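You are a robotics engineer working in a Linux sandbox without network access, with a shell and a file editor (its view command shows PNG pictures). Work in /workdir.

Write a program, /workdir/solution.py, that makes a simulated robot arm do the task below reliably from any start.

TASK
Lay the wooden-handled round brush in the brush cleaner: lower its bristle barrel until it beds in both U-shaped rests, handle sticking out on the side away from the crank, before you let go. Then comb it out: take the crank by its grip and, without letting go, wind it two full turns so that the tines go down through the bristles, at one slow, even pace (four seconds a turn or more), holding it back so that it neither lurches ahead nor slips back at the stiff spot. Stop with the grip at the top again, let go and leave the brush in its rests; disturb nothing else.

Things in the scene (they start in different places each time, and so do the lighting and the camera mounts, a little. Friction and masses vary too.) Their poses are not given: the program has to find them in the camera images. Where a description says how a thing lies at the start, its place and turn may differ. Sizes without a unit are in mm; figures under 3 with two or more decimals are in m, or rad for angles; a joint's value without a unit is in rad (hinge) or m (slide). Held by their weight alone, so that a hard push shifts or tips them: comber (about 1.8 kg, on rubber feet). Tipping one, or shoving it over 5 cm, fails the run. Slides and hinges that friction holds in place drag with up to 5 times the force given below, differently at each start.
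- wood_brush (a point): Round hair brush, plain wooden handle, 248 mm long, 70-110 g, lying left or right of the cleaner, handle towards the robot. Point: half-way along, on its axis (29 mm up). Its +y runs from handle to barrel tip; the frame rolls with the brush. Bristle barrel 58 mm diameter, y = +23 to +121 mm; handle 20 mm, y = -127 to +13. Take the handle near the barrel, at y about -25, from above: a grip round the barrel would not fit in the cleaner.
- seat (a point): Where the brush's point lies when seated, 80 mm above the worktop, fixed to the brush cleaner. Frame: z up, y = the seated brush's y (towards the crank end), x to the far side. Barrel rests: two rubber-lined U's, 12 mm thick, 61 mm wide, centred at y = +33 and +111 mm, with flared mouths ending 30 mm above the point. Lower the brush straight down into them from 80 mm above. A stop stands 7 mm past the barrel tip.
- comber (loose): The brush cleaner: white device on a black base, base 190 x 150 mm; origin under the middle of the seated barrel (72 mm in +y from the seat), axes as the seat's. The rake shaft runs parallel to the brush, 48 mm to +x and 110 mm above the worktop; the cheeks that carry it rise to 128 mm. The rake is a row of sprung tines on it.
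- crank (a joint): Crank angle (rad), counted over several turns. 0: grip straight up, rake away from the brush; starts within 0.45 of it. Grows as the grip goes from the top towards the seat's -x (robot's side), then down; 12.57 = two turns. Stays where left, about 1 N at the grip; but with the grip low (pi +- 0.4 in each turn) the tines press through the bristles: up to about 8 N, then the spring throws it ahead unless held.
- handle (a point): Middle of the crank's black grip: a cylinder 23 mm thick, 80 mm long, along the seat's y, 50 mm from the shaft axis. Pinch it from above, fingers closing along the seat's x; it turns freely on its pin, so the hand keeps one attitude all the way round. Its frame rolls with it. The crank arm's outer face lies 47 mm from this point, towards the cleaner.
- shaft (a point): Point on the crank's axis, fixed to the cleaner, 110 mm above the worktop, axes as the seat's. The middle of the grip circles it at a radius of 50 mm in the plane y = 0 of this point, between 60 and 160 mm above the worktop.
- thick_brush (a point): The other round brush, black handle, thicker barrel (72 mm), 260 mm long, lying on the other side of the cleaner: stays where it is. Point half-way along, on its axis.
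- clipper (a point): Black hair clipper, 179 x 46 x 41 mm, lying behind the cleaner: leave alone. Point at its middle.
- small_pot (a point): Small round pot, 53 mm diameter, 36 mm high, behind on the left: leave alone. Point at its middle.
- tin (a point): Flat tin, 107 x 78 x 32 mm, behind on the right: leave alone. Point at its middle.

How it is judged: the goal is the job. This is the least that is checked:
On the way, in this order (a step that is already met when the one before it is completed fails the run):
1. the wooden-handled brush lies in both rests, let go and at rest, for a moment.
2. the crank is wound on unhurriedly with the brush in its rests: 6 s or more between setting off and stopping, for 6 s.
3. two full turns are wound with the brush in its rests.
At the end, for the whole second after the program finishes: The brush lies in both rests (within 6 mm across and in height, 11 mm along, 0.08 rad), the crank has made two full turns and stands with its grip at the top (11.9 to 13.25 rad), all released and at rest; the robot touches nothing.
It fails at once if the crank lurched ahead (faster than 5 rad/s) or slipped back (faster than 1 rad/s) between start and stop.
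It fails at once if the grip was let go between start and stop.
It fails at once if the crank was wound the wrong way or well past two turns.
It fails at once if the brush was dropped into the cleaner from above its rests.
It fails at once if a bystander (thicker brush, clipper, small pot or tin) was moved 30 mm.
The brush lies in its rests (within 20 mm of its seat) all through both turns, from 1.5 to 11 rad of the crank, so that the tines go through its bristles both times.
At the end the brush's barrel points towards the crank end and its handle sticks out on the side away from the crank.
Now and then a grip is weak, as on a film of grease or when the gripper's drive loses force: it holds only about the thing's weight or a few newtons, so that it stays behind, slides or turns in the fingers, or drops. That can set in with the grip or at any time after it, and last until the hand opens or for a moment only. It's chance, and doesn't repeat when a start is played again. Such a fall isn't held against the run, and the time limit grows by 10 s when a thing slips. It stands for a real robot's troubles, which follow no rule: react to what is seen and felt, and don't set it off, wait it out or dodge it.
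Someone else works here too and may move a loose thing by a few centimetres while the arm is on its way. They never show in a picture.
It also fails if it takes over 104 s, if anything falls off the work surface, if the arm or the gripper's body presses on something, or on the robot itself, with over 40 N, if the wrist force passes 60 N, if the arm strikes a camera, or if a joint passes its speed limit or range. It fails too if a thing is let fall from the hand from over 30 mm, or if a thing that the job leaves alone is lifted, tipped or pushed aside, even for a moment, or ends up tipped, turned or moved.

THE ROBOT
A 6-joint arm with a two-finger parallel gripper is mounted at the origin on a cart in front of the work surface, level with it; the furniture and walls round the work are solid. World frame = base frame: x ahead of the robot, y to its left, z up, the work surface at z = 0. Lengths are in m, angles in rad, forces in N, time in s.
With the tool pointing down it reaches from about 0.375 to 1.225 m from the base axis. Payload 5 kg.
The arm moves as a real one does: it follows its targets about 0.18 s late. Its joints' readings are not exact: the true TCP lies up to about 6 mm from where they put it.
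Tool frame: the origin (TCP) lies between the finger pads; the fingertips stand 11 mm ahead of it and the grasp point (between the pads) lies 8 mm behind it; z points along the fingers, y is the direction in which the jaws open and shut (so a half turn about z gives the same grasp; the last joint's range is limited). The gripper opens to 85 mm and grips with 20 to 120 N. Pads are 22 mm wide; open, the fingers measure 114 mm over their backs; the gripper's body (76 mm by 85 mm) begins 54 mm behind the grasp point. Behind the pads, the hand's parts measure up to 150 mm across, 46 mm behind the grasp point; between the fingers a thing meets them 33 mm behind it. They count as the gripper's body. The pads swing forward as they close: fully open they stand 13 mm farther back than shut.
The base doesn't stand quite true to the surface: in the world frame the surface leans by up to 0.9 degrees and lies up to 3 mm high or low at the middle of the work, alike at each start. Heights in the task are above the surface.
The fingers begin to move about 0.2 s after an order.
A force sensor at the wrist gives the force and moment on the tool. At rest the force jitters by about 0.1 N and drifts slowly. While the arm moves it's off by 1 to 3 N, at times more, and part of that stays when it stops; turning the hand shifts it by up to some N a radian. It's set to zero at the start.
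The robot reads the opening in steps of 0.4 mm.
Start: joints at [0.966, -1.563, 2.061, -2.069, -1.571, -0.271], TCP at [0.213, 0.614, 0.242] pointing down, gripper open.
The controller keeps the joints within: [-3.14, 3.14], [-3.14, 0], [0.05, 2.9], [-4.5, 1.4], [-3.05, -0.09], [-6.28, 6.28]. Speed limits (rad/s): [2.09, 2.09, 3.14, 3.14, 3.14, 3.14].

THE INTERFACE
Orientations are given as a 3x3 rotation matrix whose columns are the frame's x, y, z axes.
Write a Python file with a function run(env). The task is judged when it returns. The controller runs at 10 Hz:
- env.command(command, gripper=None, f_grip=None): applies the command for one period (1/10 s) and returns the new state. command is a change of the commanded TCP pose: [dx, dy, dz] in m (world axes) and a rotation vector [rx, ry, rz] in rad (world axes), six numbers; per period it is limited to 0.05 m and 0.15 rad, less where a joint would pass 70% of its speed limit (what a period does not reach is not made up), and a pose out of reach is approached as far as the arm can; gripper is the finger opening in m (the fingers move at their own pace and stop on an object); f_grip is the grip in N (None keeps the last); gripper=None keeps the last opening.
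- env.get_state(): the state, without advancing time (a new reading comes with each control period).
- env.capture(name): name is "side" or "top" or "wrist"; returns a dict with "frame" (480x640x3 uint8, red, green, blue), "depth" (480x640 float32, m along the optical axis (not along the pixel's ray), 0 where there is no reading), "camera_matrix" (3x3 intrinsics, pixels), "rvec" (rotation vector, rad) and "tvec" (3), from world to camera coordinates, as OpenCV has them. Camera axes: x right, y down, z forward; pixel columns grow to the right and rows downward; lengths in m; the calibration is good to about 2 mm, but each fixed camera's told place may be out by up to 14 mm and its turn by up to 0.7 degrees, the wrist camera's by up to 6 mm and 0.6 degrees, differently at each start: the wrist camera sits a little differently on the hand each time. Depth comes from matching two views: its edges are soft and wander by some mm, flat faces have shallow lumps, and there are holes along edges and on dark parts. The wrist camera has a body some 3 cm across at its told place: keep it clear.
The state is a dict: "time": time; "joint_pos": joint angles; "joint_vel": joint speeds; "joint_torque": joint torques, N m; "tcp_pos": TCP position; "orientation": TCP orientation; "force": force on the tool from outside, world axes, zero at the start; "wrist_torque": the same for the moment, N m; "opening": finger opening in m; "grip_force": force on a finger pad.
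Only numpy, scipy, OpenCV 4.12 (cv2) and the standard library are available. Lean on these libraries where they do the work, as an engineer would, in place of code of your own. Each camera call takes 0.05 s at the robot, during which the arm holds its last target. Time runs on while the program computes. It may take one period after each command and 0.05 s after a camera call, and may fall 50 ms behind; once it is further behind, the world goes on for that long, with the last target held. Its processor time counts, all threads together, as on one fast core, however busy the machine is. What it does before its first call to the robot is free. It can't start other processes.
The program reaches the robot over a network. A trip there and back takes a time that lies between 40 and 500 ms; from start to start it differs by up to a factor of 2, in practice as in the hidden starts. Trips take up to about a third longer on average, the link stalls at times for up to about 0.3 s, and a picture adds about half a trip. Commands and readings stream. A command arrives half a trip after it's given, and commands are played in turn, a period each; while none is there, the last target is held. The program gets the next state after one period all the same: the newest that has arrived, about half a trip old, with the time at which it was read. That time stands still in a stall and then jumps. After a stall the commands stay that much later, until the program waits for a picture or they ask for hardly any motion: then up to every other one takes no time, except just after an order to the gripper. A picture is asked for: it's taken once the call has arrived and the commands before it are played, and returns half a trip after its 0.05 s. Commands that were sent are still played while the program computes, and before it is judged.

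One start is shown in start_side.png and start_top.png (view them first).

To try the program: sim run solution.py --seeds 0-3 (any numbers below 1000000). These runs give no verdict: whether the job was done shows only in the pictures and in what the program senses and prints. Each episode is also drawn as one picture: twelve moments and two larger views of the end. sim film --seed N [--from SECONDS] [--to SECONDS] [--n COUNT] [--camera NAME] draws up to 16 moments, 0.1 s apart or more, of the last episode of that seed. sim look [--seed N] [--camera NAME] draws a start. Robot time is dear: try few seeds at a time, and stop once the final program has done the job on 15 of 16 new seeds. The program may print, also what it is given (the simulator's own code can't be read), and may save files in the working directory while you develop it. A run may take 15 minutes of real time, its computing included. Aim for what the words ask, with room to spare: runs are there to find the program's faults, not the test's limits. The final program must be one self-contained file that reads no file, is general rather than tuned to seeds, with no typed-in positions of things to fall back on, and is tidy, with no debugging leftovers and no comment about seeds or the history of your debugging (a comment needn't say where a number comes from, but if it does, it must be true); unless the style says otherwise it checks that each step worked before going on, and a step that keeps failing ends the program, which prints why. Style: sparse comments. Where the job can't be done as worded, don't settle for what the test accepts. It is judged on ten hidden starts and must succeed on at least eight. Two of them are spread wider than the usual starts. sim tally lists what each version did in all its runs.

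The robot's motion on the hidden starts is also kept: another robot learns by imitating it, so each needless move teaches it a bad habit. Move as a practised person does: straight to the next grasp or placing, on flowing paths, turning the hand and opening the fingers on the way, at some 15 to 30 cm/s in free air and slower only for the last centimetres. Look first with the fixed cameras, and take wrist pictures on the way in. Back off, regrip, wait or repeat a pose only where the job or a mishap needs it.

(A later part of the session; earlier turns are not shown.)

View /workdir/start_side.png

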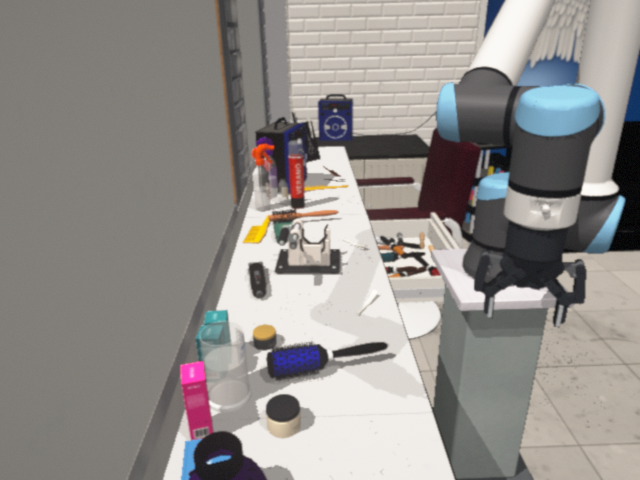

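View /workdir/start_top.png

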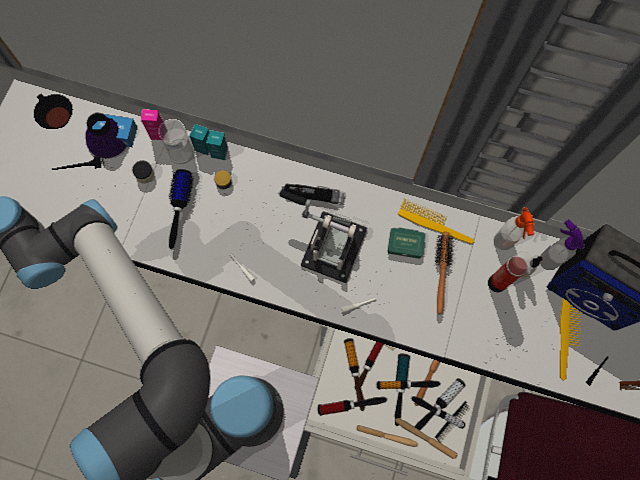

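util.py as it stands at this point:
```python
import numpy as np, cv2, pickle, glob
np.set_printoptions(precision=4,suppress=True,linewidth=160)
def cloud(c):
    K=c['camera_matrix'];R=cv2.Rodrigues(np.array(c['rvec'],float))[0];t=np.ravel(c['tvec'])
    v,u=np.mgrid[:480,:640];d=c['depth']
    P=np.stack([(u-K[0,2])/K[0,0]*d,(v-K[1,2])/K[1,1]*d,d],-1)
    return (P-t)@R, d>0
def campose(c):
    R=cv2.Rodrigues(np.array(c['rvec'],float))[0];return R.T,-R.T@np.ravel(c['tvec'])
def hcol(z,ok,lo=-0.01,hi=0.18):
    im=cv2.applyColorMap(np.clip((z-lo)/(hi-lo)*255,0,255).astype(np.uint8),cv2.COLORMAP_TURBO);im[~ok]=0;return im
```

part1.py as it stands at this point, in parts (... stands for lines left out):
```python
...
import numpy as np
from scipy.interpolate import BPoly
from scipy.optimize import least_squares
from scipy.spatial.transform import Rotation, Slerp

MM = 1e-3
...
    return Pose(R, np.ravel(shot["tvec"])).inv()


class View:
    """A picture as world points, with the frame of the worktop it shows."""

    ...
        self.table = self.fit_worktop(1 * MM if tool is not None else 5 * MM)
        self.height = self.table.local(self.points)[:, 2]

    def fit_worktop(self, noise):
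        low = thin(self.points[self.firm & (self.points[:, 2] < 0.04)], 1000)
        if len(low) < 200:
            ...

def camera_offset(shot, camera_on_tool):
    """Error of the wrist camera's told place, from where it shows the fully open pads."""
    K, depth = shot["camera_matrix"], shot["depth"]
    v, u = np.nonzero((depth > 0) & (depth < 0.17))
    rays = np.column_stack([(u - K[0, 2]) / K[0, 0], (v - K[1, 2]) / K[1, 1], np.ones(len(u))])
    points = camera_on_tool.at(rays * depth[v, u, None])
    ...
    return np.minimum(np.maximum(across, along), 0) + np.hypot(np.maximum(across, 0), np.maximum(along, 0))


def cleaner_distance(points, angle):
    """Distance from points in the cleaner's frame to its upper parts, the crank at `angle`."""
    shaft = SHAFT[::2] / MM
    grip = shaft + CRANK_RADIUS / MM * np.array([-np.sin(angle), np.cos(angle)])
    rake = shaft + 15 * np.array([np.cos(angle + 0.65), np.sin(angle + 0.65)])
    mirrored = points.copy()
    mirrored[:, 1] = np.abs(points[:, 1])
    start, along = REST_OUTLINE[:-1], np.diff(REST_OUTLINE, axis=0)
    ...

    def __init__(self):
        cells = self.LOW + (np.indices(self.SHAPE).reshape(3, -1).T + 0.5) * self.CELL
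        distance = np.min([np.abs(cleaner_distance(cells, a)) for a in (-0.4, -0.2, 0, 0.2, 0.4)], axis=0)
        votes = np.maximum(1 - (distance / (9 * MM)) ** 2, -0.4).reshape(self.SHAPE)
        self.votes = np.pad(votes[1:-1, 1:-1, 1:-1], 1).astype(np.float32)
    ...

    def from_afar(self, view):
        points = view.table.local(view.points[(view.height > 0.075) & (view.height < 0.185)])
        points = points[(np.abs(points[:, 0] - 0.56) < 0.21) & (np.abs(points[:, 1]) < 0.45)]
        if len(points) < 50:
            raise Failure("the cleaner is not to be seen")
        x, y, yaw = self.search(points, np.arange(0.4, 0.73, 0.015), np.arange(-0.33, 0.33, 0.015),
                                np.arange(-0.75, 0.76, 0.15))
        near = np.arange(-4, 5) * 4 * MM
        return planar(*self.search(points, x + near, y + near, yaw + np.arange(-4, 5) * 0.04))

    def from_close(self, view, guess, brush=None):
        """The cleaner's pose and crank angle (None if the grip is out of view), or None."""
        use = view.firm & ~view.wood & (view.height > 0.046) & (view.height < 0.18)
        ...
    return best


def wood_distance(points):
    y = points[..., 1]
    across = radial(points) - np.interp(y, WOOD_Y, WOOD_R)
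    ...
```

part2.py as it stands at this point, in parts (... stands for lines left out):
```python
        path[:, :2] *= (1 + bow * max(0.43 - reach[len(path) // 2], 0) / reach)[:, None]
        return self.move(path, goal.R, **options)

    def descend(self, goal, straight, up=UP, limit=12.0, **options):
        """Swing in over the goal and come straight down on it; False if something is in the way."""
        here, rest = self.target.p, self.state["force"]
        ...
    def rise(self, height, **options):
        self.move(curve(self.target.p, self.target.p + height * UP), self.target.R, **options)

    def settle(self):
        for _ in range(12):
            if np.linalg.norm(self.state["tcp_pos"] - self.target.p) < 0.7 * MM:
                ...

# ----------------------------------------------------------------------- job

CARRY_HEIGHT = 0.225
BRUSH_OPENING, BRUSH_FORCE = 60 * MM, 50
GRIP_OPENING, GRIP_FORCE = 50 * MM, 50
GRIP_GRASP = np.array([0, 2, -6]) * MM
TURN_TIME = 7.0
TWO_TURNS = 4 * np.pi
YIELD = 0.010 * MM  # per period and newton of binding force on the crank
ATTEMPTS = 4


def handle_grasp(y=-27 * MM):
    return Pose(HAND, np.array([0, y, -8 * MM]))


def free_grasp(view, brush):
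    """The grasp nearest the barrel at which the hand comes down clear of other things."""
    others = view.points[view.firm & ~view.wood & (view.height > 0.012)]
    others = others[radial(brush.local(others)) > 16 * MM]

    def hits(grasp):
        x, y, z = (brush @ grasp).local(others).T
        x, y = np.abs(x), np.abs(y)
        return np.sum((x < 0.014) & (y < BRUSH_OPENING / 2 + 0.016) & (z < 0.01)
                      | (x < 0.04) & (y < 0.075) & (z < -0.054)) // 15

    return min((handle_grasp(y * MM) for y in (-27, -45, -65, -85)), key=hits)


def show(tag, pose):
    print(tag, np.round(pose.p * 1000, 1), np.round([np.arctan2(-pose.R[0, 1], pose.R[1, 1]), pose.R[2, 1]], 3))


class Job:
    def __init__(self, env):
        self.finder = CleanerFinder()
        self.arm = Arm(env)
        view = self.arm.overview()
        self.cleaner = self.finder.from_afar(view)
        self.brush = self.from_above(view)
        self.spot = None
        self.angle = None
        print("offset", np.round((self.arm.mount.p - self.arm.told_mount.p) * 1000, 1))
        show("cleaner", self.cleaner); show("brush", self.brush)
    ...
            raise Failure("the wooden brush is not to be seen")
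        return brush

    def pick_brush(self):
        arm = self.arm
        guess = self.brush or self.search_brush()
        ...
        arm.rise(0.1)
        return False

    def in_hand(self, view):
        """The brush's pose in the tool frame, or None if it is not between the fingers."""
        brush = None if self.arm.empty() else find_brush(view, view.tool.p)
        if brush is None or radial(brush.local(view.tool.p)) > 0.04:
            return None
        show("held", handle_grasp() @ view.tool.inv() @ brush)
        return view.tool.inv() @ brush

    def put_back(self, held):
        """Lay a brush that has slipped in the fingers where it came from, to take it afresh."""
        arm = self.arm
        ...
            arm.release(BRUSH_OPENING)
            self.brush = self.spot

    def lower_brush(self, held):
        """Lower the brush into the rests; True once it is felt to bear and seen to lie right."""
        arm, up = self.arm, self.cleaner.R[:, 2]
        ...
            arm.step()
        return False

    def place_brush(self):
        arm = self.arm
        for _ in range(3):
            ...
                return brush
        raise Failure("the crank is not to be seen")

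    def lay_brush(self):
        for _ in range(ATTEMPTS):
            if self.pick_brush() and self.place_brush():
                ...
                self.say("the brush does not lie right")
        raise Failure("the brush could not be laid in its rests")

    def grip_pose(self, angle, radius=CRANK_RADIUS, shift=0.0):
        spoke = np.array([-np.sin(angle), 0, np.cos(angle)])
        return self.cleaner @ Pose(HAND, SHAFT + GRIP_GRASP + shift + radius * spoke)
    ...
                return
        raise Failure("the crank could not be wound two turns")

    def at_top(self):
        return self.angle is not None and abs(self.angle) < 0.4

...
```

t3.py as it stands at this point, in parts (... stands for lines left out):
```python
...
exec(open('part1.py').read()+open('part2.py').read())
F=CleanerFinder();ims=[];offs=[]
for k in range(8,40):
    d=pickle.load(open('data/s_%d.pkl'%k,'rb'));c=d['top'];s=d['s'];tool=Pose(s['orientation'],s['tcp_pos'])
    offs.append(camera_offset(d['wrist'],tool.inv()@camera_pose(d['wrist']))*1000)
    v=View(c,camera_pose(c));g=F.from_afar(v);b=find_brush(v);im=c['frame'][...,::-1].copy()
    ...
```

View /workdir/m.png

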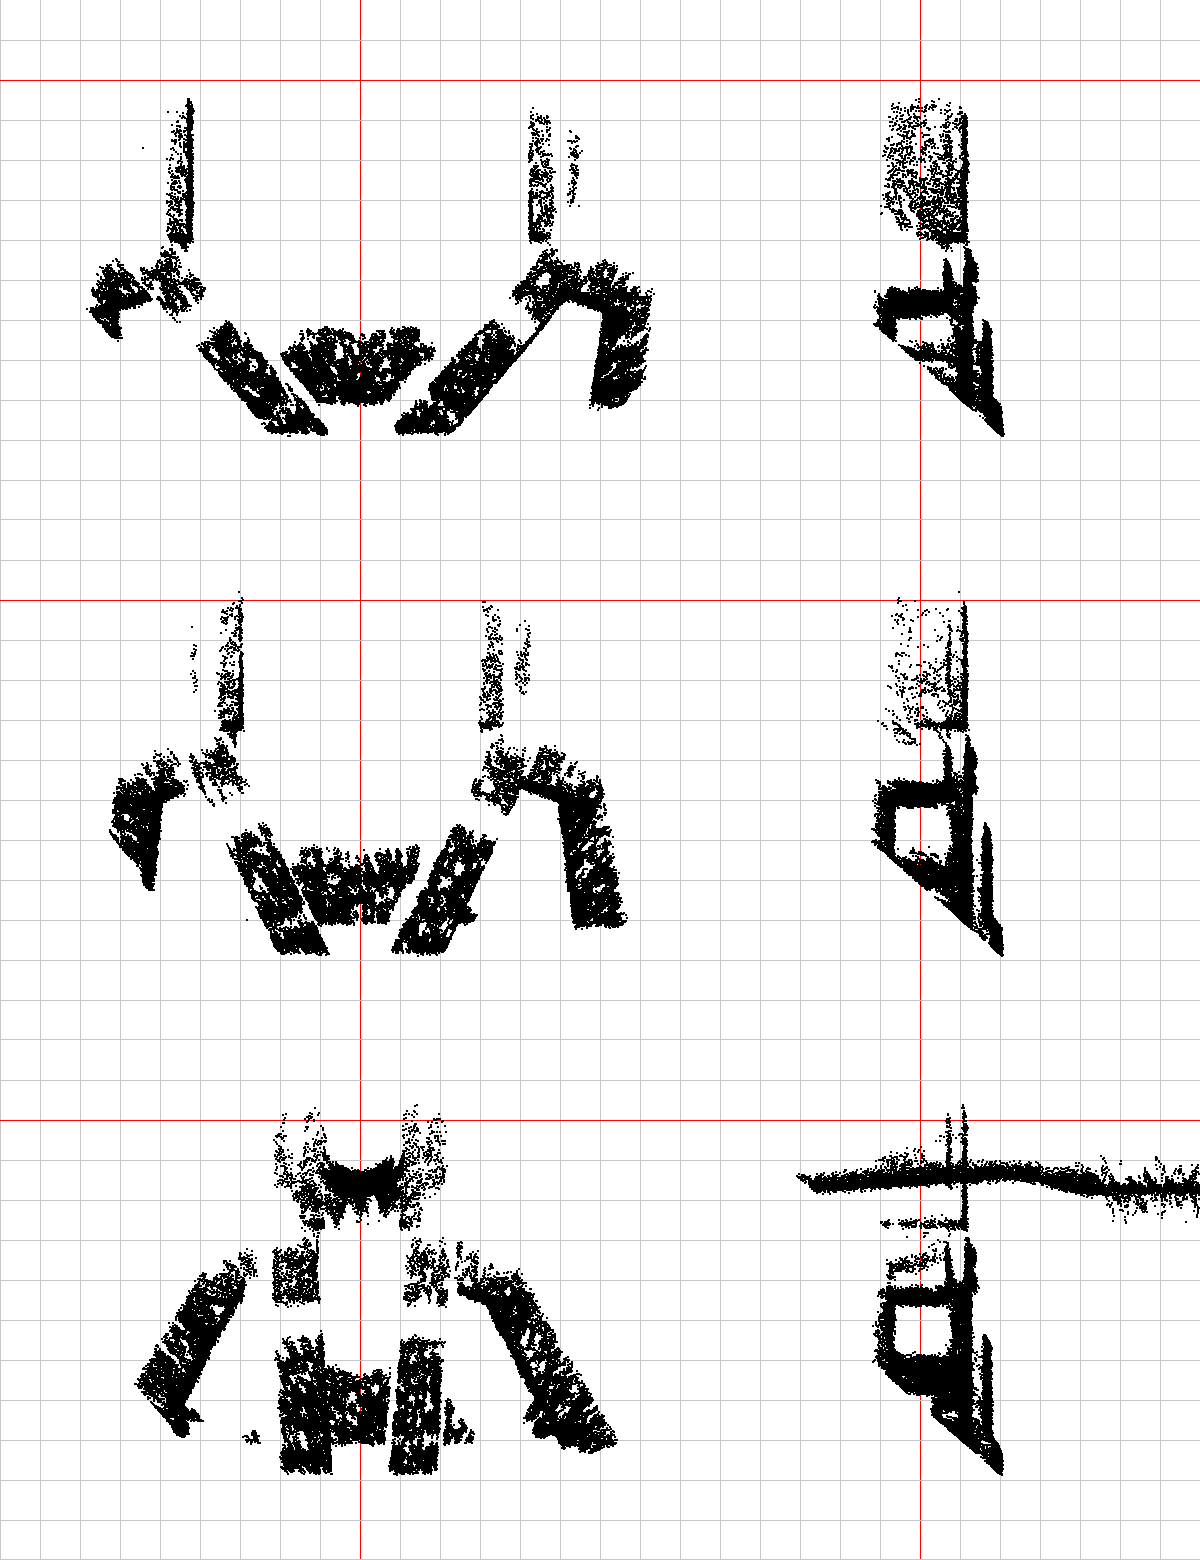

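```bash
cd /workdir; python3 - <<'E'
s=open('part1.py').read()
def rep(a,b,new):
    global s
    i=s.index(a);j=s.index(b,i);s=s[:i]+new+s[j:]
rep("class View:","    def fit_worktop",'''def unproject(shot, v, u):
    K = shot["camera_matrix"]
    rays = np.column_stack([(u - K[0, 2]) / K[0, 0], (v - K[1, 2]) / K[1, 1], np.ones(len(u))])
    return rays * shot["depth"][v, u, None]


def find_wall(points):
    """The x of the wall behind the worktop, or infinity if too little of it shows."""
    high = points[(points[:, 2] > 0.07) & (points[:, 0] > 0.65) & (np.abs(points[:, 1]) < 0.3)]
    if len(high) > 200:
        face = high[np.abs(high[:, 0] - np.percentile(high[:, 0], 75)) < 15 * MM]
        if len(face) > 200 and face[:, 2].std() > 0.025 and face[:, 1].std() > 0.03:
            return np.median(face[:, 0])
    return np.inf


class View:
    """A picture as world points, less the hand and the wall, with the frame of the worktop it shows."""

    def __init__(self, shot, camera, tool=None):
        self.tool = tool
        step, noise = (1, 5 * MM) if tool is None else (2, 1 * MM)
        v, u = step * np.array(np.nonzero(shot["depth"][::step, ::step] > 0))
        points = camera.at(unproject(shot, v, u))
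        keep = (points[:, 2] > -0.05) & (points[:, 2] < 0.36) & (np.abs(points[:, 1]) < 0.8)
        if tool is not None:
            x, y, z = tool.local(points).T
            hand = (z < -30 * MM) & (np.abs(x) < 30 * MM) & (np.abs(y) < 85 * MM)
            keep &= ~(hand | (z < 14 * MM) & (np.abs(x) < 14 * MM) & (np.abs(np.abs(y) - 34 * MM) < 28 * MM))
        self.wall = find_wall(points[keep])
        keep &= points[:, 0] < self.wall - 8 * MM - 4 * noise
        v, u, self.points = v[keep], u[keep], points[keep]
        spread = cv2.morphologyEx(shot["depth"], cv2.MORPH_GRADIENT, np.ones((3, 3), np.uint8))
        self.firm = spread[v, u] < (np.inf if tool is None else 5 * MM)
        self.table = self.fit_worktop(noise)
        self.height = self.table.local(self.points)[:, 2]

        colours = shot["frame"][v, u]
        white = np.percentile(thin(colours[np.abs(self.height) < 2 * noise], 2000), 75, axis=0)
        balanced = np.clip(colours * (white.mean() / white), 0, 255).astype(np.uint8)
        self.hue, saturation, value = cv2.cvtColor(balanced[None], cv2.COLOR_RGB2HSV)[0].T
        black = np.percentile(shot["frame"][::8, ::8], 1)
        self.wood = (self.hue >= 7) & (self.hue <= 16) & (saturation > 80) & (value > black + 25)
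        self.dark = ~self.wood & (value < black + 0.36 * (white.mean() - black))

''')
rep('''    K, depth = shot["camera_matrix"], shot["depth"]
    v, u = np.nonzero((depth''',"    eye =",'''    points = camera_on_tool.at(unproject(shot, *np.nonzero((shot["depth"] > 0) & (shot["depth"] < 0.17))))
''')
rep("def cleaner_distance","    mirrored =",'''def spoke(angle):
    return np.array([-np.sin(angle), 0, np.cos(angle)])


def cleaner_distance(points, crank):
    """Distance from points in the cleaner's frame to its upper parts; `crank` is the grip's (x, z) from the shaft."""
    shaft = SHAFT[::2] / MM
    grip = shaft + crank / MM
    bearing = np.arctan2(-crank[0], crank[1]) + 0.65
    rake = shaft + 15 * np.array([np.cos(bearing), np.sin(bearing)])
''')
s=s.replace("np.abs(cleaner_distance(cells, a)) for a in (-0.4, -0.2, 0, 0.2, 0.4)], axis=0)","np.abs(cleaner_distance(cells, CRANK_RADIUS * spoke(a)[::2]))\n                           for a in np.linspace(-0.4, 0.4, 5)], axis=0)")
s=s.replace("points[(np.abs(points[:, 0] - 0.56) < 0.21) & (np.abs(points[:, 1]) < 0.45)]","points[(points[:, 0] > 0.3) & (np.abs(points[:, 1]) < 0.45)]").replace("np.arange(0.4, 0.73, 0.015)","np.arange(0.36, 0.7, 0.015)")
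rep("    def from_close","def wood_distance",'''    def from_close(self, view, guess, brush, reach=0.06):
        """The cleaner's pose and crank angle (None if the grip is out of view), or None."""
        points = view.points[view.firm & ~view.wood & (view.height > 0.046) & (view.height < 0.18)]
        points = points[np.all(np.abs(guess.local(points)[:, :2] - [0.02, 0.07]) < np.r_[0.07, 0.14] + reach, axis=1)]
        if brush is not None:
            points = points[radial(brush.local(points)) > 32 * MM]
        if len(points) < 150:
            return None
        points, guess = view.table.local(points), view.table.inv() @ guess
        near = np.arange(-reach, reach + MM, 6 * MM)
        start = self.search(points, guess.p[0] + near, guess.p[1] + near,
                            np.arctan2(guess.R[1, 0], guess.R[0, 0]) + np.arange(-5, 6) * 0.06)
        local = planar(*start).local(points)
        on_crank = (np.abs(local[:, 1] - 0.155) < 0.05) & (radial(local - SHAFT) < 0.075)
        on_frame = (np.abs(local[:, 0] - 0.012) < 0.065) & (np.abs(local[:, 1] - 0.028) < 0.085)
        if on_frame.sum() < 120:
            return None
        seen = on_crank.sum() > 30
        crank = np.median(local[on_crank] - SHAFT, axis=0)[::2] - [0, 9 * MM] if seen else np.r_[0, CRANK_RADIUS]
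        points = np.vstack([thin(points[on_frame & ~on_crank], 700), thin(points[on_crank], 200)])

        def residual(x):
            return np.r_[cleaner_distance(planar(*x[:3]).local(points), x[3:]), 0.02 * (x[3:] - crank)]

        x = np.r_[start, crank]
        for scale in (3 * MM, 0.8 * MM):
            x = least_squares(residual, x, loss="cauchy", f_scale=scale, x_scale=[1, 1, 10, 1, 1],
                              ftol=1e-4, max_nfev=12).x
        on_it = np.abs(residual(x)[:-2]) < 2 * MM
        if on_it.mean() < 0.65 or np.ptp(planar(*x[:3]).local(points[on_it])[:, 1]) < 0.07:
            return None
        seen = seen and abs(np.hypot(*x[3:]) - CRANK_RADIUS) < 5 * MM
        return view.table @ planar(*x[:3]), (np.arctan2(-x[3], x[4]) if seen else None)


def wood_patch(view, near=None):
    """The points of the largest long, narrow, wood-coloured patch."""
    use = view.wood & view.firm & (view.height > 0.008)
    use &= view.height < 0.17 if near is None else np.linalg.norm(view.points - near, axis=1) < 0.25
    points, hue = view.points[use], view.hue[use]
    if len(points) < 40:
        return None
    cells = ((points[:, :2] - points[:, :2].min(0)) / 0.005).astype(int)
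    grid = np.zeros(cells.max(0) + 1, np.uint8)
    grid[tuple(cells.T)] = 1
    labels = cv2.connectedComponents(cv2.dilate(grid, np.ones((7, 7), np.uint8)))[1][tuple(cells.T)]
    sizes = np.bincount(labels)
    for label in np.argsort(-sizes)[:np.sum(sizes >= 40)]:
        patch = points[labels == label]
        spread = patch - patch.mean(0)
        axis = np.linalg.svd(spread, full_matrices=False)[2][0]
        if (0.07 < np.ptp(spread @ axis) < 0.34 and abs(axis[2]) < 0.8 and (spread @ np.cross(axis, UP)).std() < 0.012
                and 9 <= np.median(hue[labels == label]) <= 15):
            return patch
    return None


''')
open('part1.py','w').write(s)

s=open('part2.py').read()
rep("    def descend(","    def settle",'''    def descend(self, goal, straight, up=None, limit=12.0, **options):
        """Swing in over the goal and come straight in for the last `straight` metres; False if something is in the way."""
        up = -goal.R[:, 2] if up is None else up
        here, rest = self.target.p, self.state["force"]
        drop = max((here - goal.p) @ up, straight)
        path = curve(here, goal.p + (0.8 * drop + 0.2 * straight) * up, goal.p + straight * up)
        if self.move(np.vstack([path, goal.p]), goal.R, turn=(0, 0.5),
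                     stop=lambda: np.linalg.norm(self.state["force"] - rest) > limit, **options):
            return True
        self.step(self.target.shifted(np.clip(self.state["tcp_pos"] - self.target.p, -0.025, 0.025)))
        return False

    def withdraw(self, distance, **options):
        here = self.target
        self.move(curve(here.p, here.at([0, 0, -distance])), here.R, **options)

''')
rep("CARRY_HEIGHT =","def show",'''CARRY_HEIGHT = 0.225
LOOK_OPENING, NARROW_OPENING = 60 * MM, 44 * MM
BRUSH_FORCE, GRIP_FORCE = 50, 90
TURN_TIME = 7.0
TWO_TURNS = 4 * np.pi
YIELD = 0.010 * MM  # per period and newton of binding force on the crank
ATTEMPTS = 4


def rod_grasp(y, depth, lean=0.0):
    """Tool pose for pinching a rod that lies along y, the hand leaning towards +x."""
    return Pose(Rotation.from_rotvec([0, lean, 0]).as_matrix(), np.zeros(3)) @ Pose(HAND, np.array([0, y, -depth]))


def plan_grasp(brush, obstacles):
    """Tool pose and opening for the handle: upright and near the barrel unless that brushes past something."""
    obstacles = thin(obstacles[np.linalg.norm((obstacles - brush.p)[:, :2], axis=1) < 0.2], 1200)
    plans = []
    for y in (-27, -45, -65, -85):
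        for lean in np.linspace(-0.5, 0.5, 9):
            opening = LOOK_OPENING if lean == 0 else NARROW_OPENING
            tool = brush @ rod_grasp(y * MM, (8 - 12 * abs(lean)) * MM, lean)
            # What sweeps along the tool's axis, in mm: middle x, y, half widths x, y, foremost z.
            parts = np.array([(0, 0, 12, opening / MM / 2 + 14, 10), (0, 0, 20, 52, -32), (0, 0, 20, 67, -48),
                              (0, 0, 40, 45, -62), (66, 14, 20, 20, -115), (72 - y, 0, 50, 29, -25),
                              (-52 - y, 0, 75, 11, -15)])[:, None] * MM
            points = tool.local(obstacles)
            beside = np.abs(points[:, :2] - parts[..., :2]) - parts[..., 2:4]
            gaps = extrude(extrude(beside[..., 0], beside[..., 1]), points[:, 2] - parts[..., 4])
            gap = np.partition(gaps, 2, axis=1)[:, 2] if len(points) > 2 else np.inf
            cost = np.sum(np.maximum(2 - gap / 0.01, 0) ** 2) + 3 * lean ** 2 + ((y + 27) / 60) ** 2
            plans.append((cost, tool, opening))
    return min(plans, key=lambda plan: plan[0])[1:]


def stiff_spot(angle):
    """1 where the tines are in the bristles and a little before and after, fading to 0 on either side."""
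    return np.interp(angle % (2 * np.pi), [1.8, 2.5, 3.6, 4.3], [0, 1, 1, 0])


''')
s=s.replace("BRUSH_OPENING","LOOK_OPENING")
s=s.replace("        self.spot = None\n","        self.wall = view.wall - 0.015\n        self.origin = None\n")
rep("    def pick_brush","    def in_hand",'''    def crank_points(self):
        """Points over the top of the shaft and of the grip, wherever that may start."""
        shaft = [(SHAFT[0], y, 0.125) for y in np.arange(-0.045, 0.115, 0.01)]
        grip = [SHAFT + (CRANK_RADIUS + 0.011) * spoke(a) + [0, y, 0]
                for y in np.arange(-0.05, 0.041, 0.01) for a in np.linspace(-0.5, 0.5, 7)]
        return self.cleaner.at(np.vstack([shaft, grip]))

    def near_crank(self, brush):
        axis = brush.at(np.linspace(-0.06, 0.12, 10)[:, None] * [0, 1, 0])
        return cdist(axis[:, :2], self.crank_points()[:, :2]).min() < 0.14

    def pick_brush(self):
        arm = self.arm
        brush = self.brush or self.search_brush()
        self.brush = None
        self.crowded = self.near_crank(brush)
        grasp, _ = plan_grasp(Pose(axes_along(brush.R[:, 1] * [1, 1, 0]), brush.p), self.crank_points())
        hover = grasp.shifted(grasp.R[:, 2] / grasp.R[2, 2] * (0.2 if self.crowded else 0.1))
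        behind = (arm.target.p - hover.p) * [1, 1, 0]
        arm.travel(hover.shifted(behind * 0.02 / max(np.linalg.norm(behind), 0.02)), 0.25, opening=LOOK_OPENING)
        obstacles = np.empty((0, 3))
        for last in (False, True) if self.crowded else (True,):
            view = arm.look()
            brush = find_brush(view, brush.p)
            if brush is None:
                self.say("the brush is not where it was")
                return False
            show("brush", brush)
            seen = view.points[view.firm & ~view.wood & (view.height > 0.012)]
            local = brush.local(seen)
            seen = seen[radial(local) > np.where(np.abs(local[:, 1] - 0.07) < 0.06, 32 * MM, 16 * MM)]
            obstacles = np.vstack([obstacles, thin(seen, 3000)])
            if np.sum(cdist(obstacles, self.cleaner.at([SHAFT + CRANK_RADIUS * UP])) < 0.06) < 30:
                obstacles = np.vstack([obstacles, self.crank_points()])
            grasp, opening = plan_grasp(brush, obstacles)
            print("plan", np.round(brush.local(grasp.p) * 1000), np.round((brush.inv() @ grasp).R[0, 2], 2), self.crowded)
            if not last:
                arm.descend(grasp.shifted(-0.1 * grasp.R[:, 2]), 0.04, opening=opening)
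        self.origin = self.origin or (grasp, self.crowded)
        if not arm.descend(grasp, 0.05, landing=8 * MM, opening=opening):
            self.say("the hand met something on its way down to the brush")
        elif arm.pinch(BRUSH_FORCE, 19 * MM):
            return True
        else:
            self.say("the fingers missed the handle")
            arm.release(opening)
        arm.withdraw(0.2 if self.crowded else 0.1)
        return False

''')
s=s.replace("handle_grasp() @ view","rod_grasp(-0.027, 0.008) @ view")
rep("    def put_back","    def lower_brush",'''    def put_back(self):
        """Lay a brush that has slipped in the fingers where it came from, to take it afresh."""
        arm, (grasp, crowded) = self.arm, self.origin
        height = 0.23 if crowded else 0.15
        arm.travel(grasp.shifted(-height * grasp.R[:, 2]), 0.28, speed=0.22, turn=(0, 0.8), stop=arm.empty)
        if not arm.empty():
            arm.descend(grasp.shifted(2 * MM * UP), height - 0.03, speed=0.1, landing=10 * MM, limit=15)
            arm.settle()
            arm.release(NARROW_OPENING)
            arm.withdraw(0.2 if crowded else 0.1, opening=NARROW_OPENING)

''')
rep("    def place_brush","    def lay_brush",'''    def carry_path(self, end):
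        """Out along the fingers, straight on where the crank is near, then over to `end`."""
        here = self.arm.target
        out = here.R[:, 2] / here.R[2, 2]
        climb = max(end[2] - here.p[2], 0)
        corner = here.p + (0.75 * climb if self.crowded else 0) * out
        arch = 0.25 * climb if self.cleaner.local(here.p)[1] > 0.1 else 0.05 * climb
        top = here.p + (0.9 * climb + arch) * out
        return np.vstack([here.p, curve(corner, top, end + (top - end) * [0.6, 0.6, 0] + 0.7 * arch * UP, end)])

    def place_brush(self):
        arm, lost = self.arm, False
        for _ in range(3):
            # From a little on the robot's side the barrel does not hide the shaft.
            hover = self.cleaner.at([-0.035, -0.085, CARRY_HEIGHT + 0.07 * lost])
            turn = (0.4 if self.crowded else 0.25, 1)
            if not arm.move(self.carry_path(hover), self.cleaner.R @ HAND, turn=turn, stop=arm.empty) or arm.empty():
                self.say("the brush slid out of the fingers")
                return False
            view = arm.look()
            held = self.in_hand(view)
            if held is None or held.R[0, 1] < np.cos(0.15) or held.inv().p[1] > -18 * MM:
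                self.say("the brush has slipped in the fingers")
                self.put_back()
                return False
            lost = not self.sight_cleaner(view, view.tool @ held, lost)
            if lost:
                continue
            if self.lower_brush(held):
                arm.release(LOOK_OPENING)
                return True
            self.say("the brush has not bedded in the rests")
            if arm.empty():
                arm.release(LOOK_OPENING)
                return True
            self.crowded = True
        raise Failure("the brush cannot be brought into the rests")

    def sight_cleaner(self, view, brush, lost=False):
        found = self.finder.from_close(view, self.cleaner, brush, 0.15 if lost else 0.06)
        if found is None:
            self.say("the cleaner is not where it was")
            return False
        self.cleaner, self.angle = found
        if np.isfinite(view.wall):
            self.wall = view.wall
        show("cleaner %s wall %.3f" % (self.angle, view.wall), self.cleaner)
        return True

    def look_at_crank(self):
        """Rise to where the rests and the crank are both in view; returns the brush as seen from there."""
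        arm = self.arm
        for retry in (False, True):
            hover = self.cleaner.at([0.04, 0.05, CARRY_HEIGHT + 0.07 * retry])
            hover[0] = min(hover[0], self.wall - 0.09)
            here = arm.target.p
            climb = max(hover[2] - here[2], 0)
            arm.move(curve(here, here + 0.92 * climb * UP, hover + (here - hover) * [0.7, 0.7, 0], hover),
                     self.cleaner.R @ HAND, opening=LOOK_OPENING)
            view = arm.look()
            brush = find_brush(view, self.seat().p)
            if self.sight_cleaner(view, brush, retry) and self.angle is not None:
                return brush
        raise Failure("the crank is not to be seen")

''')
rep("    def grip_pose","    def at_top",'''    def crank_grasp(self):
        """The pinch on the grip, leaning away from the wall if the knuckles would come near it."""
        room = self.wall - self.cleaner.at(SHAFT + [CRANK_RADIUS, 0, 0])[0]
        return rod_grasp(2 * MM, 6 * MM, -np.clip((0.082 - room) / 0.074, 0, 0.45))

    def wind(self, start, grasp, unloaded):
        """Wind evenly up to two turns, giving way to forces that do not drive; returns the angle reached."""
        arm, ramp = self.arm, 6
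        count = int((TWO_TURNS - start) / (2 * np.pi) * TURN_TIME / PERIOD) + ramp
        strides = np.minimum(np.minimum(np.arange(count) + 1, count - np.arange(count)), ramp)
        strides = strides * (TWO_TURNS - start) / strides.sum()
        centre, read_at = SHAFT, arm.state["time"]
        for angle, stride in zip(start + np.cumsum(strides), strides):
            # The lagging arm cuts the curve, so its target runs a little wide. At the stiff spot it
            # runs wider still: bearing down there keeps the cleaner from skidding on its feet.
            behind = LAG * stride / PERIOD
            radius = CRANK_RADIUS * np.hypot(1, behind) + PRESS_DEPTH * stiff_spot(angle - behind)
            arm.step(self.cleaner @ grasp.shifted(centre + radius * spoke(angle)))
            if arm.state["time"] == read_at:
                continue
            read_at = arm.state["time"]
            x, _, z = self.cleaner.local(arm.state["tcp_pos"]) - grasp.p - centre
            felt_at = np.arctan2(-x, z)
            force = (arm.state["force"] - unloaded) @ self.cleaner.R
            if arm.empty() or np.linalg.norm(force) > 35:
                self.say("the crank's grip is lost" if arm.empty() else "the crank jams")
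                return angle
            binding = force @ spoke(felt_at) + PRESS_FORCE * stiff_spot(felt_at)
            centre = SHAFT + np.clip(centre - SHAFT + YIELD * (binding * spoke(felt_at) + force * [0, 1, 0]), -8 * MM, 8 * MM)
        print("shift", (centre - SHAFT) * 1000)
        arm.step()
        return TWO_TURNS

    def comb(self):
        arm, wound = self.arm, 0.0
        for _ in range(ATTEMPTS):
            start = self.angle + 2 * np.pi * np.round((wound - 0.5 - self.angle) / (2 * np.pi))
            grasp = self.crank_grasp()
            goal = self.cleaner @ grasp.shifted(SHAFT + CRANK_RADIUS * spoke(start))
            print("lean", grasp.R[0, 2])
            if arm.descend(goal, 0.03, landing=8 * MM, opening=NARROW_OPENING):
                unloaded = arm.state["force"]
                if arm.pinch(GRIP_FORCE, 22 * MM):
                    wound = self.wind(start, grasp, unloaded)
                else:
                    self.say("the fingers missed the crank's grip")
                arm.release(LOOK_OPENING)
            else:
                self.say("the hand met something on its way down to the crank")
            arm.withdraw(max(CARRY_HEIGHT - arm.target.p[2], 0.02))
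            if wound == TWO_TURNS and self.sight_cleaner(arm.look(), self.seat()) and self.at_top():
                return
            brush = self.look_at_crank()
            if brush is None or not self.seated(brush):
                raise Failure("the brush has left its rests")
            if wound == TWO_TURNS and self.at_top():
                return
        raise Failure("the crank could not be wound two turns")

''')
s=s.replace("ATTEMPTS = 4\n","PRESS_DEPTH, PRESS_FORCE = 1.5 * MM, 9.0\nATTEMPTS = 4\n")
open('part2.py','w').write(s)
s=open('part1.py').read()
s=s.replace("from scipy.spatial.transform","from scipy.spatial.distance import cdist\nfrom scipy.spatial.transform")
open('part1.py','w').write(s)
E
cat > t6.py <<'E'
from util import *
import sys,time
exec(open('part1.py').read()+open('part2.py').read())
F=CleanerFinder()
for k in range(8,40):
    d=pickle.load(open('data/s_%d.pkl'%k,'rb'));c=d['top'];v=View(c,camera_pose(c));g=F.from_afar(v);b=find_brush(v)
    J=Job.__new__(Job);J.cleaner=g;bb=J.from_above(v);t=time.process_time();gr,o=plan_grasp(bb,J.crank_points());t=time.process_time()-t
    print(k,np.round(g.p[:2],3),round(np.arctan2(g.R[1,0],g.R[0,0]),2),np.round(b.p,3),np.round(b.R[:,1],2),'wall %.3f'%v.wall,J.near_crank(bb),np.round(bb.local(gr.p)*1000),np.round((bb.inv()@gr).R[0,2],2),int(t*1e3))
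for f in sorted(glob.glob('data/run_*')):
    s0,L=pickle.load(open(f,'rb'));C=[e for e in L if e[0]=='cap'];tool=Pose(s0['orientation'],s0['tcp_pos'])
    m=tool.inv()@camera_pose(C[0][2]);off=camera_offset(C[0][2],m);g=F.from_afar(View(C[1][2],camera_pose(C[1][2])));print(f)
    for k,e in enumerate(C):
        if e[1]!='wrist' or k==0:continue
        t=time.process_time();c=e[2];tool=camera_pose(c)@m.inv();v=View(c,tool@m.shifted(off),tool);b=find_brush(v,tool.p)
        r=F.from_close(v,g,b) if k>2 and tool.p[2]>.2 else None
        print('  ',k,'z %.2f wall %.3f'%(tool.p[2],v.wall),'brush',b is not None,int((time.process_time()-t)*1e3),end=' ')
        if r: g=r[0];print(np.round(g.at(SHAFT)*1000,1),end='');show(' %s'%(r[1] and round(r[1],3)),g)
        else: print()
E
OMP_NUM_THREADS=1 python3 t6.py
```

```text
8 [ 0.518 -0.112] 0.08 [ 0.41  -0.419  0.034] [ 0.94 -0.35  0.04] wall 0.772 False [ -0. -27.  -8.] 0.0 1
9 [ 0.627 -0.101] 0.15 [0.512 0.392 0.04 ] [ 0.93 -0.38  0.02] wall 0.784 False [  0. -27.  -8.] 0.0 1
10 [ 0.424 -0.09 ] -0.18 [0.504 0.383 0.038] [ 0.99 -0.11  0.05] wall 0.770 False [  0. -27.  -8.] 0.0 1
11 [ 0.533 -0.008] -0.26 [ 0.434 -0.405  0.023] [0.78 0.63 0.03] wall 0.754 False [ -0. -27.  -8.] 0.0 2
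12 [ 0.623 -0.053] -0.15 [0.476 0.415 0.029] [0.99 0.11 0.11] wall 0.778 False [ -0. -27.  -8.] 0.0 1
13 [0.461 0.131] -0.15 [ 0.607 -0.233  0.04 ] [0.71 0.7  0.08] wall 0.790 False [  0. -27.  -8.] 0.0 1
14 [0.454 0.068] 0.26 [0.589 0.324 0.027] [ 0.9  -0.42  0.08] wall 0.771 True [  0. -27.  -8.] 0.0 2
15 [ 0.457 -0.011] -0.31 [ 0.452 -0.301  0.029] [ 0.93 -0.37  0.03] wall 0.770 False [  0. -27.  -8.] 0.0 1
16 [ 0.521 -0.015] -0.08 [0.491 0.43  0.026] [ 0.82 -0.58  0.03] wall 0.765 False [  0. -27.  -8.] 0.0 1
17 [ 0.551 -0.022] -0.07 [0.438 0.398 0.025] [0.96 0.28 0.04] wall 0.758 False [ -0. -27.  -8.] 0.0 1
18 [0.548 0.06 ] -0.22 [0.427 0.272 0.019] [ 0.93 -0.35  0.05] wall 0.778 True [  0. -27.  -8.] 0.0 2
19 [0.532 0.09 ] -0.26 [0.475 0.337 0.023] [1.   0.07 0.05] wall 0.783 True [  0. -27.  -8.] 0.0 2
20 [0.548 0.011] 0.08 [0.495 0.303 0.039] [0.98 0.22 0.04] wall 0.763 True [  0. -27.  -8.] 0.0 2
21 [0.461 0.079] 0.18 [ 0.524 -0.381  0.044] [0.98 0.18 0.04] wall 0.789 False [ -0. -27.  -8.] 0.0 1
22 [0.51  0.113] -0.08 [ 0.445 -0.26   0.032] [ 1.   -0.07  0.02] wall 0.772 False [  0. -27.  -8.] 0.0 1
23 [0.532 0.042] -0.19 [0.536 0.288 0.029] [ 0.98 -0.17  0.04] wall 0.776 True [  1. -27.  -6.] 0.12 2
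24 [0.45  0.053] 0.0 [ 0.546 -0.361  0.031] [0.88 0.47 0.04] wall 0.754 False [ -0. -27.  -8.] 0.0 1
25 [ 0.563 -0.045] -0.11 [ 0.439 -0.321  0.018] [ 0.99 -0.09  0.08] wall 0.757 False [ -0. -27.  -8.] 0.0 1
26 [0.423 0.   ] 0.03 [0.474 0.273 0.026] [1.   0.01 0.05] wall 0.757 True [  1. -27.  -6.] 0.12 2
27 [0.514 0.06 ] 0.0 [0.417 0.368 0.03 ] [0.97 0.26 0.05] wall 0.777 True [  0. -27.  -8.] 0.0 2
28 [0.667 0.334] -0.08 [ 0.493 -0.342  0.033] [0.8  0.6  0.05] wall 0.769 False [ -0. -27.  -8.] 0.0 1
29 [ 0.424 -0.03 ] -0.11 [ 0.468 -0.354  0.013] [ 0.97 -0.23  0.07] wall 0.764 False [  0. -27.  -8.] 0.0 1
30 [ 0.518 -0.03 ] -0.18 [0.404 0.372 0.023] [ 0.95 -0.29  0.07] wall 0.756 False [ -0. -27.  -8.] 0.0 1
31 [0.461 0.068] 0.0 [0.433 0.371 0.038] [0.81 0.59 0.06] wall 0.791 True [  0. -27.  -8.] 0.0 2
32 [0.469 0.038] 0.0 [ 0.453 -0.233  0.038] [ 1.   -0.08  0.05] wall 0.772 False [ -0. -27.  -8.] 0.0 1
33 [ 0.439 -0.049] -0.19 [ 0.517 -0.305  0.034] [ 0.82 -0.57  0.03] wall 0.773 False [  0. -27.  -8.] 0.0 1
34 [ 0.499 -0.075] 0.15 [0.552 0.326 0.031] [ 0.99 -0.13  0.06] wall 0.769 False [  0. -27.  -8.] 0.0 2
35 [0.424 0.071] 0.23 [0.448 0.315 0.045] [0.86 0.51 0.09] wall 0.767 True [  1. -27.  -2.] 0.48 2
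36 [0.544 0.049] 0.0 [ 0.405 -0.407  0.031] [ 1.   -0.04  0.08] wall 0.763 False [  0. -27.  -8.] 0.0 1
37 [0.495 0.034] 0.0 [0.57  0.327 0.033] [ 0.99 -0.15  0.05] wall 0.782 True [ -0. -27.  -8.] 0.0 2
38 [ 0.45  -0.004] 0.04 [ 0.461 -0.386  0.035] [ 0.98 -0.17  0.07] wall 0.785 False [ -0. -27.  -8.] 0.0 1
39 [0.48 0.06] 0.08 [0.517 0.285 0.036] [ 0.91 -0.41  0.11] wall 0.777 True [  1. -45.  -3.] 0.37 2
data/run_4519417211.pkl
   2 z 0.13 wall inf brush True 27 
   3 z 0.23 wall inf brush True 67 [615.1  61.1 110.9] None [529.4 -81.7   0.3] [-0.256  0.001]
   4 z 0.07 wall inf brush True 24 
   5 z 0.23 wall inf brush True 78 [616.7  61.7 112.1] 0.271 [531.3 -81.    0.9] [-0.254  0.004]
   6 z 0.22 wall 0.775 brush False 55 [616.2  62.9 112.4] -0.001 [531.7 -80.2   1.1] [-0.248  0.005]
data/run_4674844516.pkl
   2 z 0.13 wall inf brush True 23 
   3 z 0.23 wall 0.776 brush True 71 [575.  281.9 112.2] None [573.  114.8   2.3] [ 0.267 -0.006]
   4 z 0.07 wall inf brush True 25 
   5 z 0.23 wall 0.774 brush True 73 [575.9 282.6 112.6] -0.184 [574.3 115.6   2.6] [ 0.269 -0.005]
   6 z 0.22 wall inf brush False 57 [576.4 283.8 113.1] -0.031 [574.5 117.    2.9] [ 0.267 -0.004]
data/run_4674865341.pkl
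   2 z 0.13 wall inf brush True 23 
   3 z 0.23 wall inf brush True 70 [615.9  61.3 111. ] None [529.5 -80.9   0.1] [-0.261  0.003]
   4 z 0.07 wall inf brush True 26 
   5 z 0.23 wall inf brush True 77 [617.   62.1 111.7] 0.273 [531.3 -80.4   0.6] [-0.256  0.004]
   6 z 0.22 wall 0.775 brush False 63 [617.   63.4 112. ] -0.005 [532.1 -79.6   0.8] [-0.25   0.005]
data/run_4675257923.pkl
   2 z 0.13 wall inf brush True 25 
   3 z 0.23 wall inf brush True 73 [647.  115.8 111.2] None [591.5 -41.6   0.9] [-0.057 -0.002]
   4 z 0.07 wall inf brush True 24 
   5 z 0.23 wall 0.775 brush True 76 [649.  116.4 112.2] -0.36 [593.3 -40.7   1.6] [-0.059 -0.001]
   6 z 0.22 wall 0.775 brush False 50 [650.2 117.2 112.8] -0.016 [595.2 -40.    2. ] [-0.055  0.   ]
data/run_4676523099.pkl
   2 z 0.13 wall inf brush True 23 
   3 z 0.23 wall inf brush True 62 [592.7  43.9 111.5] None [ 513.8 -102.2   -0. ] [-0.218  0.003]
   4 z 0.07 wall inf brush True 23 
   5 z 0.23 wall inf brush True 69 [594.1  44.8 111.4] 0.081 [ 514.9 -100.9   -0.4] [-0.221  0.004]
   6 z 0.22 wall 0.777 brush False 53 [594.5  45.8 111.5] -0.008 [515.2 -99.6  -0.6] [-0.222  0.006]
data/run_4782531659.pkl
   2 z 0.13 wall inf brush True 20 
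   3 z 0.23 wall inf brush True 59 [622.9 239.  111.6] None [542.3  93.7   0.3] [-0.225  0.003]
   4 z 0.07 wall inf brush True 22 
   5 z 0.07 wall inf brush True 21 
   6 z 0.23 wall 0.776 brush True 79 [623.7 239.3 111.9] 0.094 [544.1  93.5   0.5] [-0.219  0.004]
   7 z 0.22 wall 0.775 brush False 63 [623.6 239.8 112.2] 0.01 [544.1  94.2   0.6] [-0.218  0.005]
data/run_4791298684.pkl
   2 z 0.13 wall inf brush True 22 
   3 z 0.23 wall inf brush True 64 [638.1 100.8 110.3] None [571.2 -52.   -0. ] [-0.135 -0.004]
   4 z 0.07 wall inf brush True 23 
   5 z 0.23 wall 0.776 brush True 69 [640.  100.9 111.1] -0.181 [573.2 -51.8   0.5] [-0.135 -0.003]
   6 z 0.22 wall 0.775 brush False 54 [654.7 130.4 112. ] -3.132 [591.9 -23.8   1.3] [-0.109 -0.002]
   7 z 0.23 wall 0.776 brush True 75 [654.  129.9 111.5] -3.128 [591.1 -24.4   0.9] [-0.11  -0.003]
   8 z 0.22 wall 0.775 brush False 49 [654.4 131.  112.2] -0.008 [593.3 -23.8   1.4] [-0.098 -0.001]
data/run_4792862083.pkl
   2 z 0.13 wall inf brush True 23 
   3 z 0.23 wall inf brush True 69 [561.8  36.6 108.5] None [ 548.9 -130.5   -0.7] [ 0.203 -0.009]
   4 z 0.07 wall inf brush True 25 
   5 z 0.22 wall 0.776 brush True 78 [562.9  37.2 109.7] -0.372 [ 550.9 -129.8    0.3] [ 0.208 -0.008]
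   6 z 0.22 wall 0.776 brush True 76 [559.1  87.8 110.3] 3.042 [543.4 -78.5   0.5] [ 0.186 -0.006]
   7 z 0.23 wall 0.776 brush True 86 [556.6  86.7 110. ] 3.086 [544.4 -80.1   0.3] [ 0.207 -0.007]
   8 z 0.22 wall 0.776 brush False 71 [562.5  90.6 110.7] 0.089 [543.3 -75.3   0.6] [ 0.165 -0.004]
data/run_4793564103.pkl
   2 z 0.13 wall inf brush True 25 
   3 z 0.23 wall inf brush True 71 [527.3 123.5 108.9] None [463.1 -30.   -2.1] [-0.117  0.001]
   4 z 0.11 wall inf brush True 25 
   5 z 0.23 wall inf brush True 60 [527.1 123.6 108.9] None [463.1 -29.9  -2.1] [-0.116  0.001]
   6 z 0.07 wall inf brush True 26 
   7 z 0.22 wall inf brush True 84 [527.1 124.9 109.1] -0.401 [464.4 -28.9  -2.3] [-0.108  0.003]
   8 z 0.22 wall inf brush False 50 [530.  128.5 109.3] 0.008 [461.4 -22.3  -2.7] [-0.147  0.007]
data/run_4821647541.pkl
   2 z 0.13 wall inf brush True 23 
   3 z 0.23 wall inf brush True 69 [497.7  52.6 108.6] None [422.8 -96.2  -2.2] [-0.182  0.001]
   4 z 0.07 wall inf brush True 24 
   5 z 0.22 wall inf brush True 97 [499.2  52.7 109.1] -0.231 [425.1 -96.2  -2. ] [-0.179  0.003]
   6 z 0.22 wall inf brush False 60 [501.1  52.9 109.4] -0.014 [426.4 -95.4  -2.1] [-0.183  0.005]
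data/run_4830643614.pkl
   2 z 0.13 wall inf brush True 24 
   3 z 0.23 wall inf brush True 26 
   5 z 0.23 wall inf brush True 67 [637.  137.6 112.8] None [553.4  -5.9   1.3] [-0.253  0.002]
   6 z 0.07 wall inf brush True 25 
   7 z 0.23 wall 0.777 brush True 85 [637.7 138.4 112.5] -0.327 [555.1  -5.2   0.5] [-0.248  0.005]
   8 z 0.22 wall 0.776 brush False 55 [639.5 138.9 112.5] 0.024 [556.7  -4.4   0.3] [-0.249  0.006]
data/run_4833631808.pkl
   2 z 0.13 wall inf brush True 27 
   3 z 0.23 wall 0.776 brush True 79 [627.   58.8 113.6] None [ 608.2 -106.3    2.3] [0.165 0.002]
   5 z 0.22 wall 0.774 brush True 23 
   7 z 0.22 wall 0.776 brush True 71 [626.2  58.7 113.6] None [ 608.3 -106.5    2.3] [0.17  0.002]
   8 z 0.07 wall inf brush True 24 
   9 z 0.23 wall 0.775 brush True 71 [628.1  60.2 113.2] 0.197 [ 609.5 -104.9    1.7] [0.166 0.003]
   10 z 0.22 wall 0.775 brush False 80 [634.9  64.4 112.9] 0.11 [608.2 -99.2   1. ] [0.117 0.005]
```

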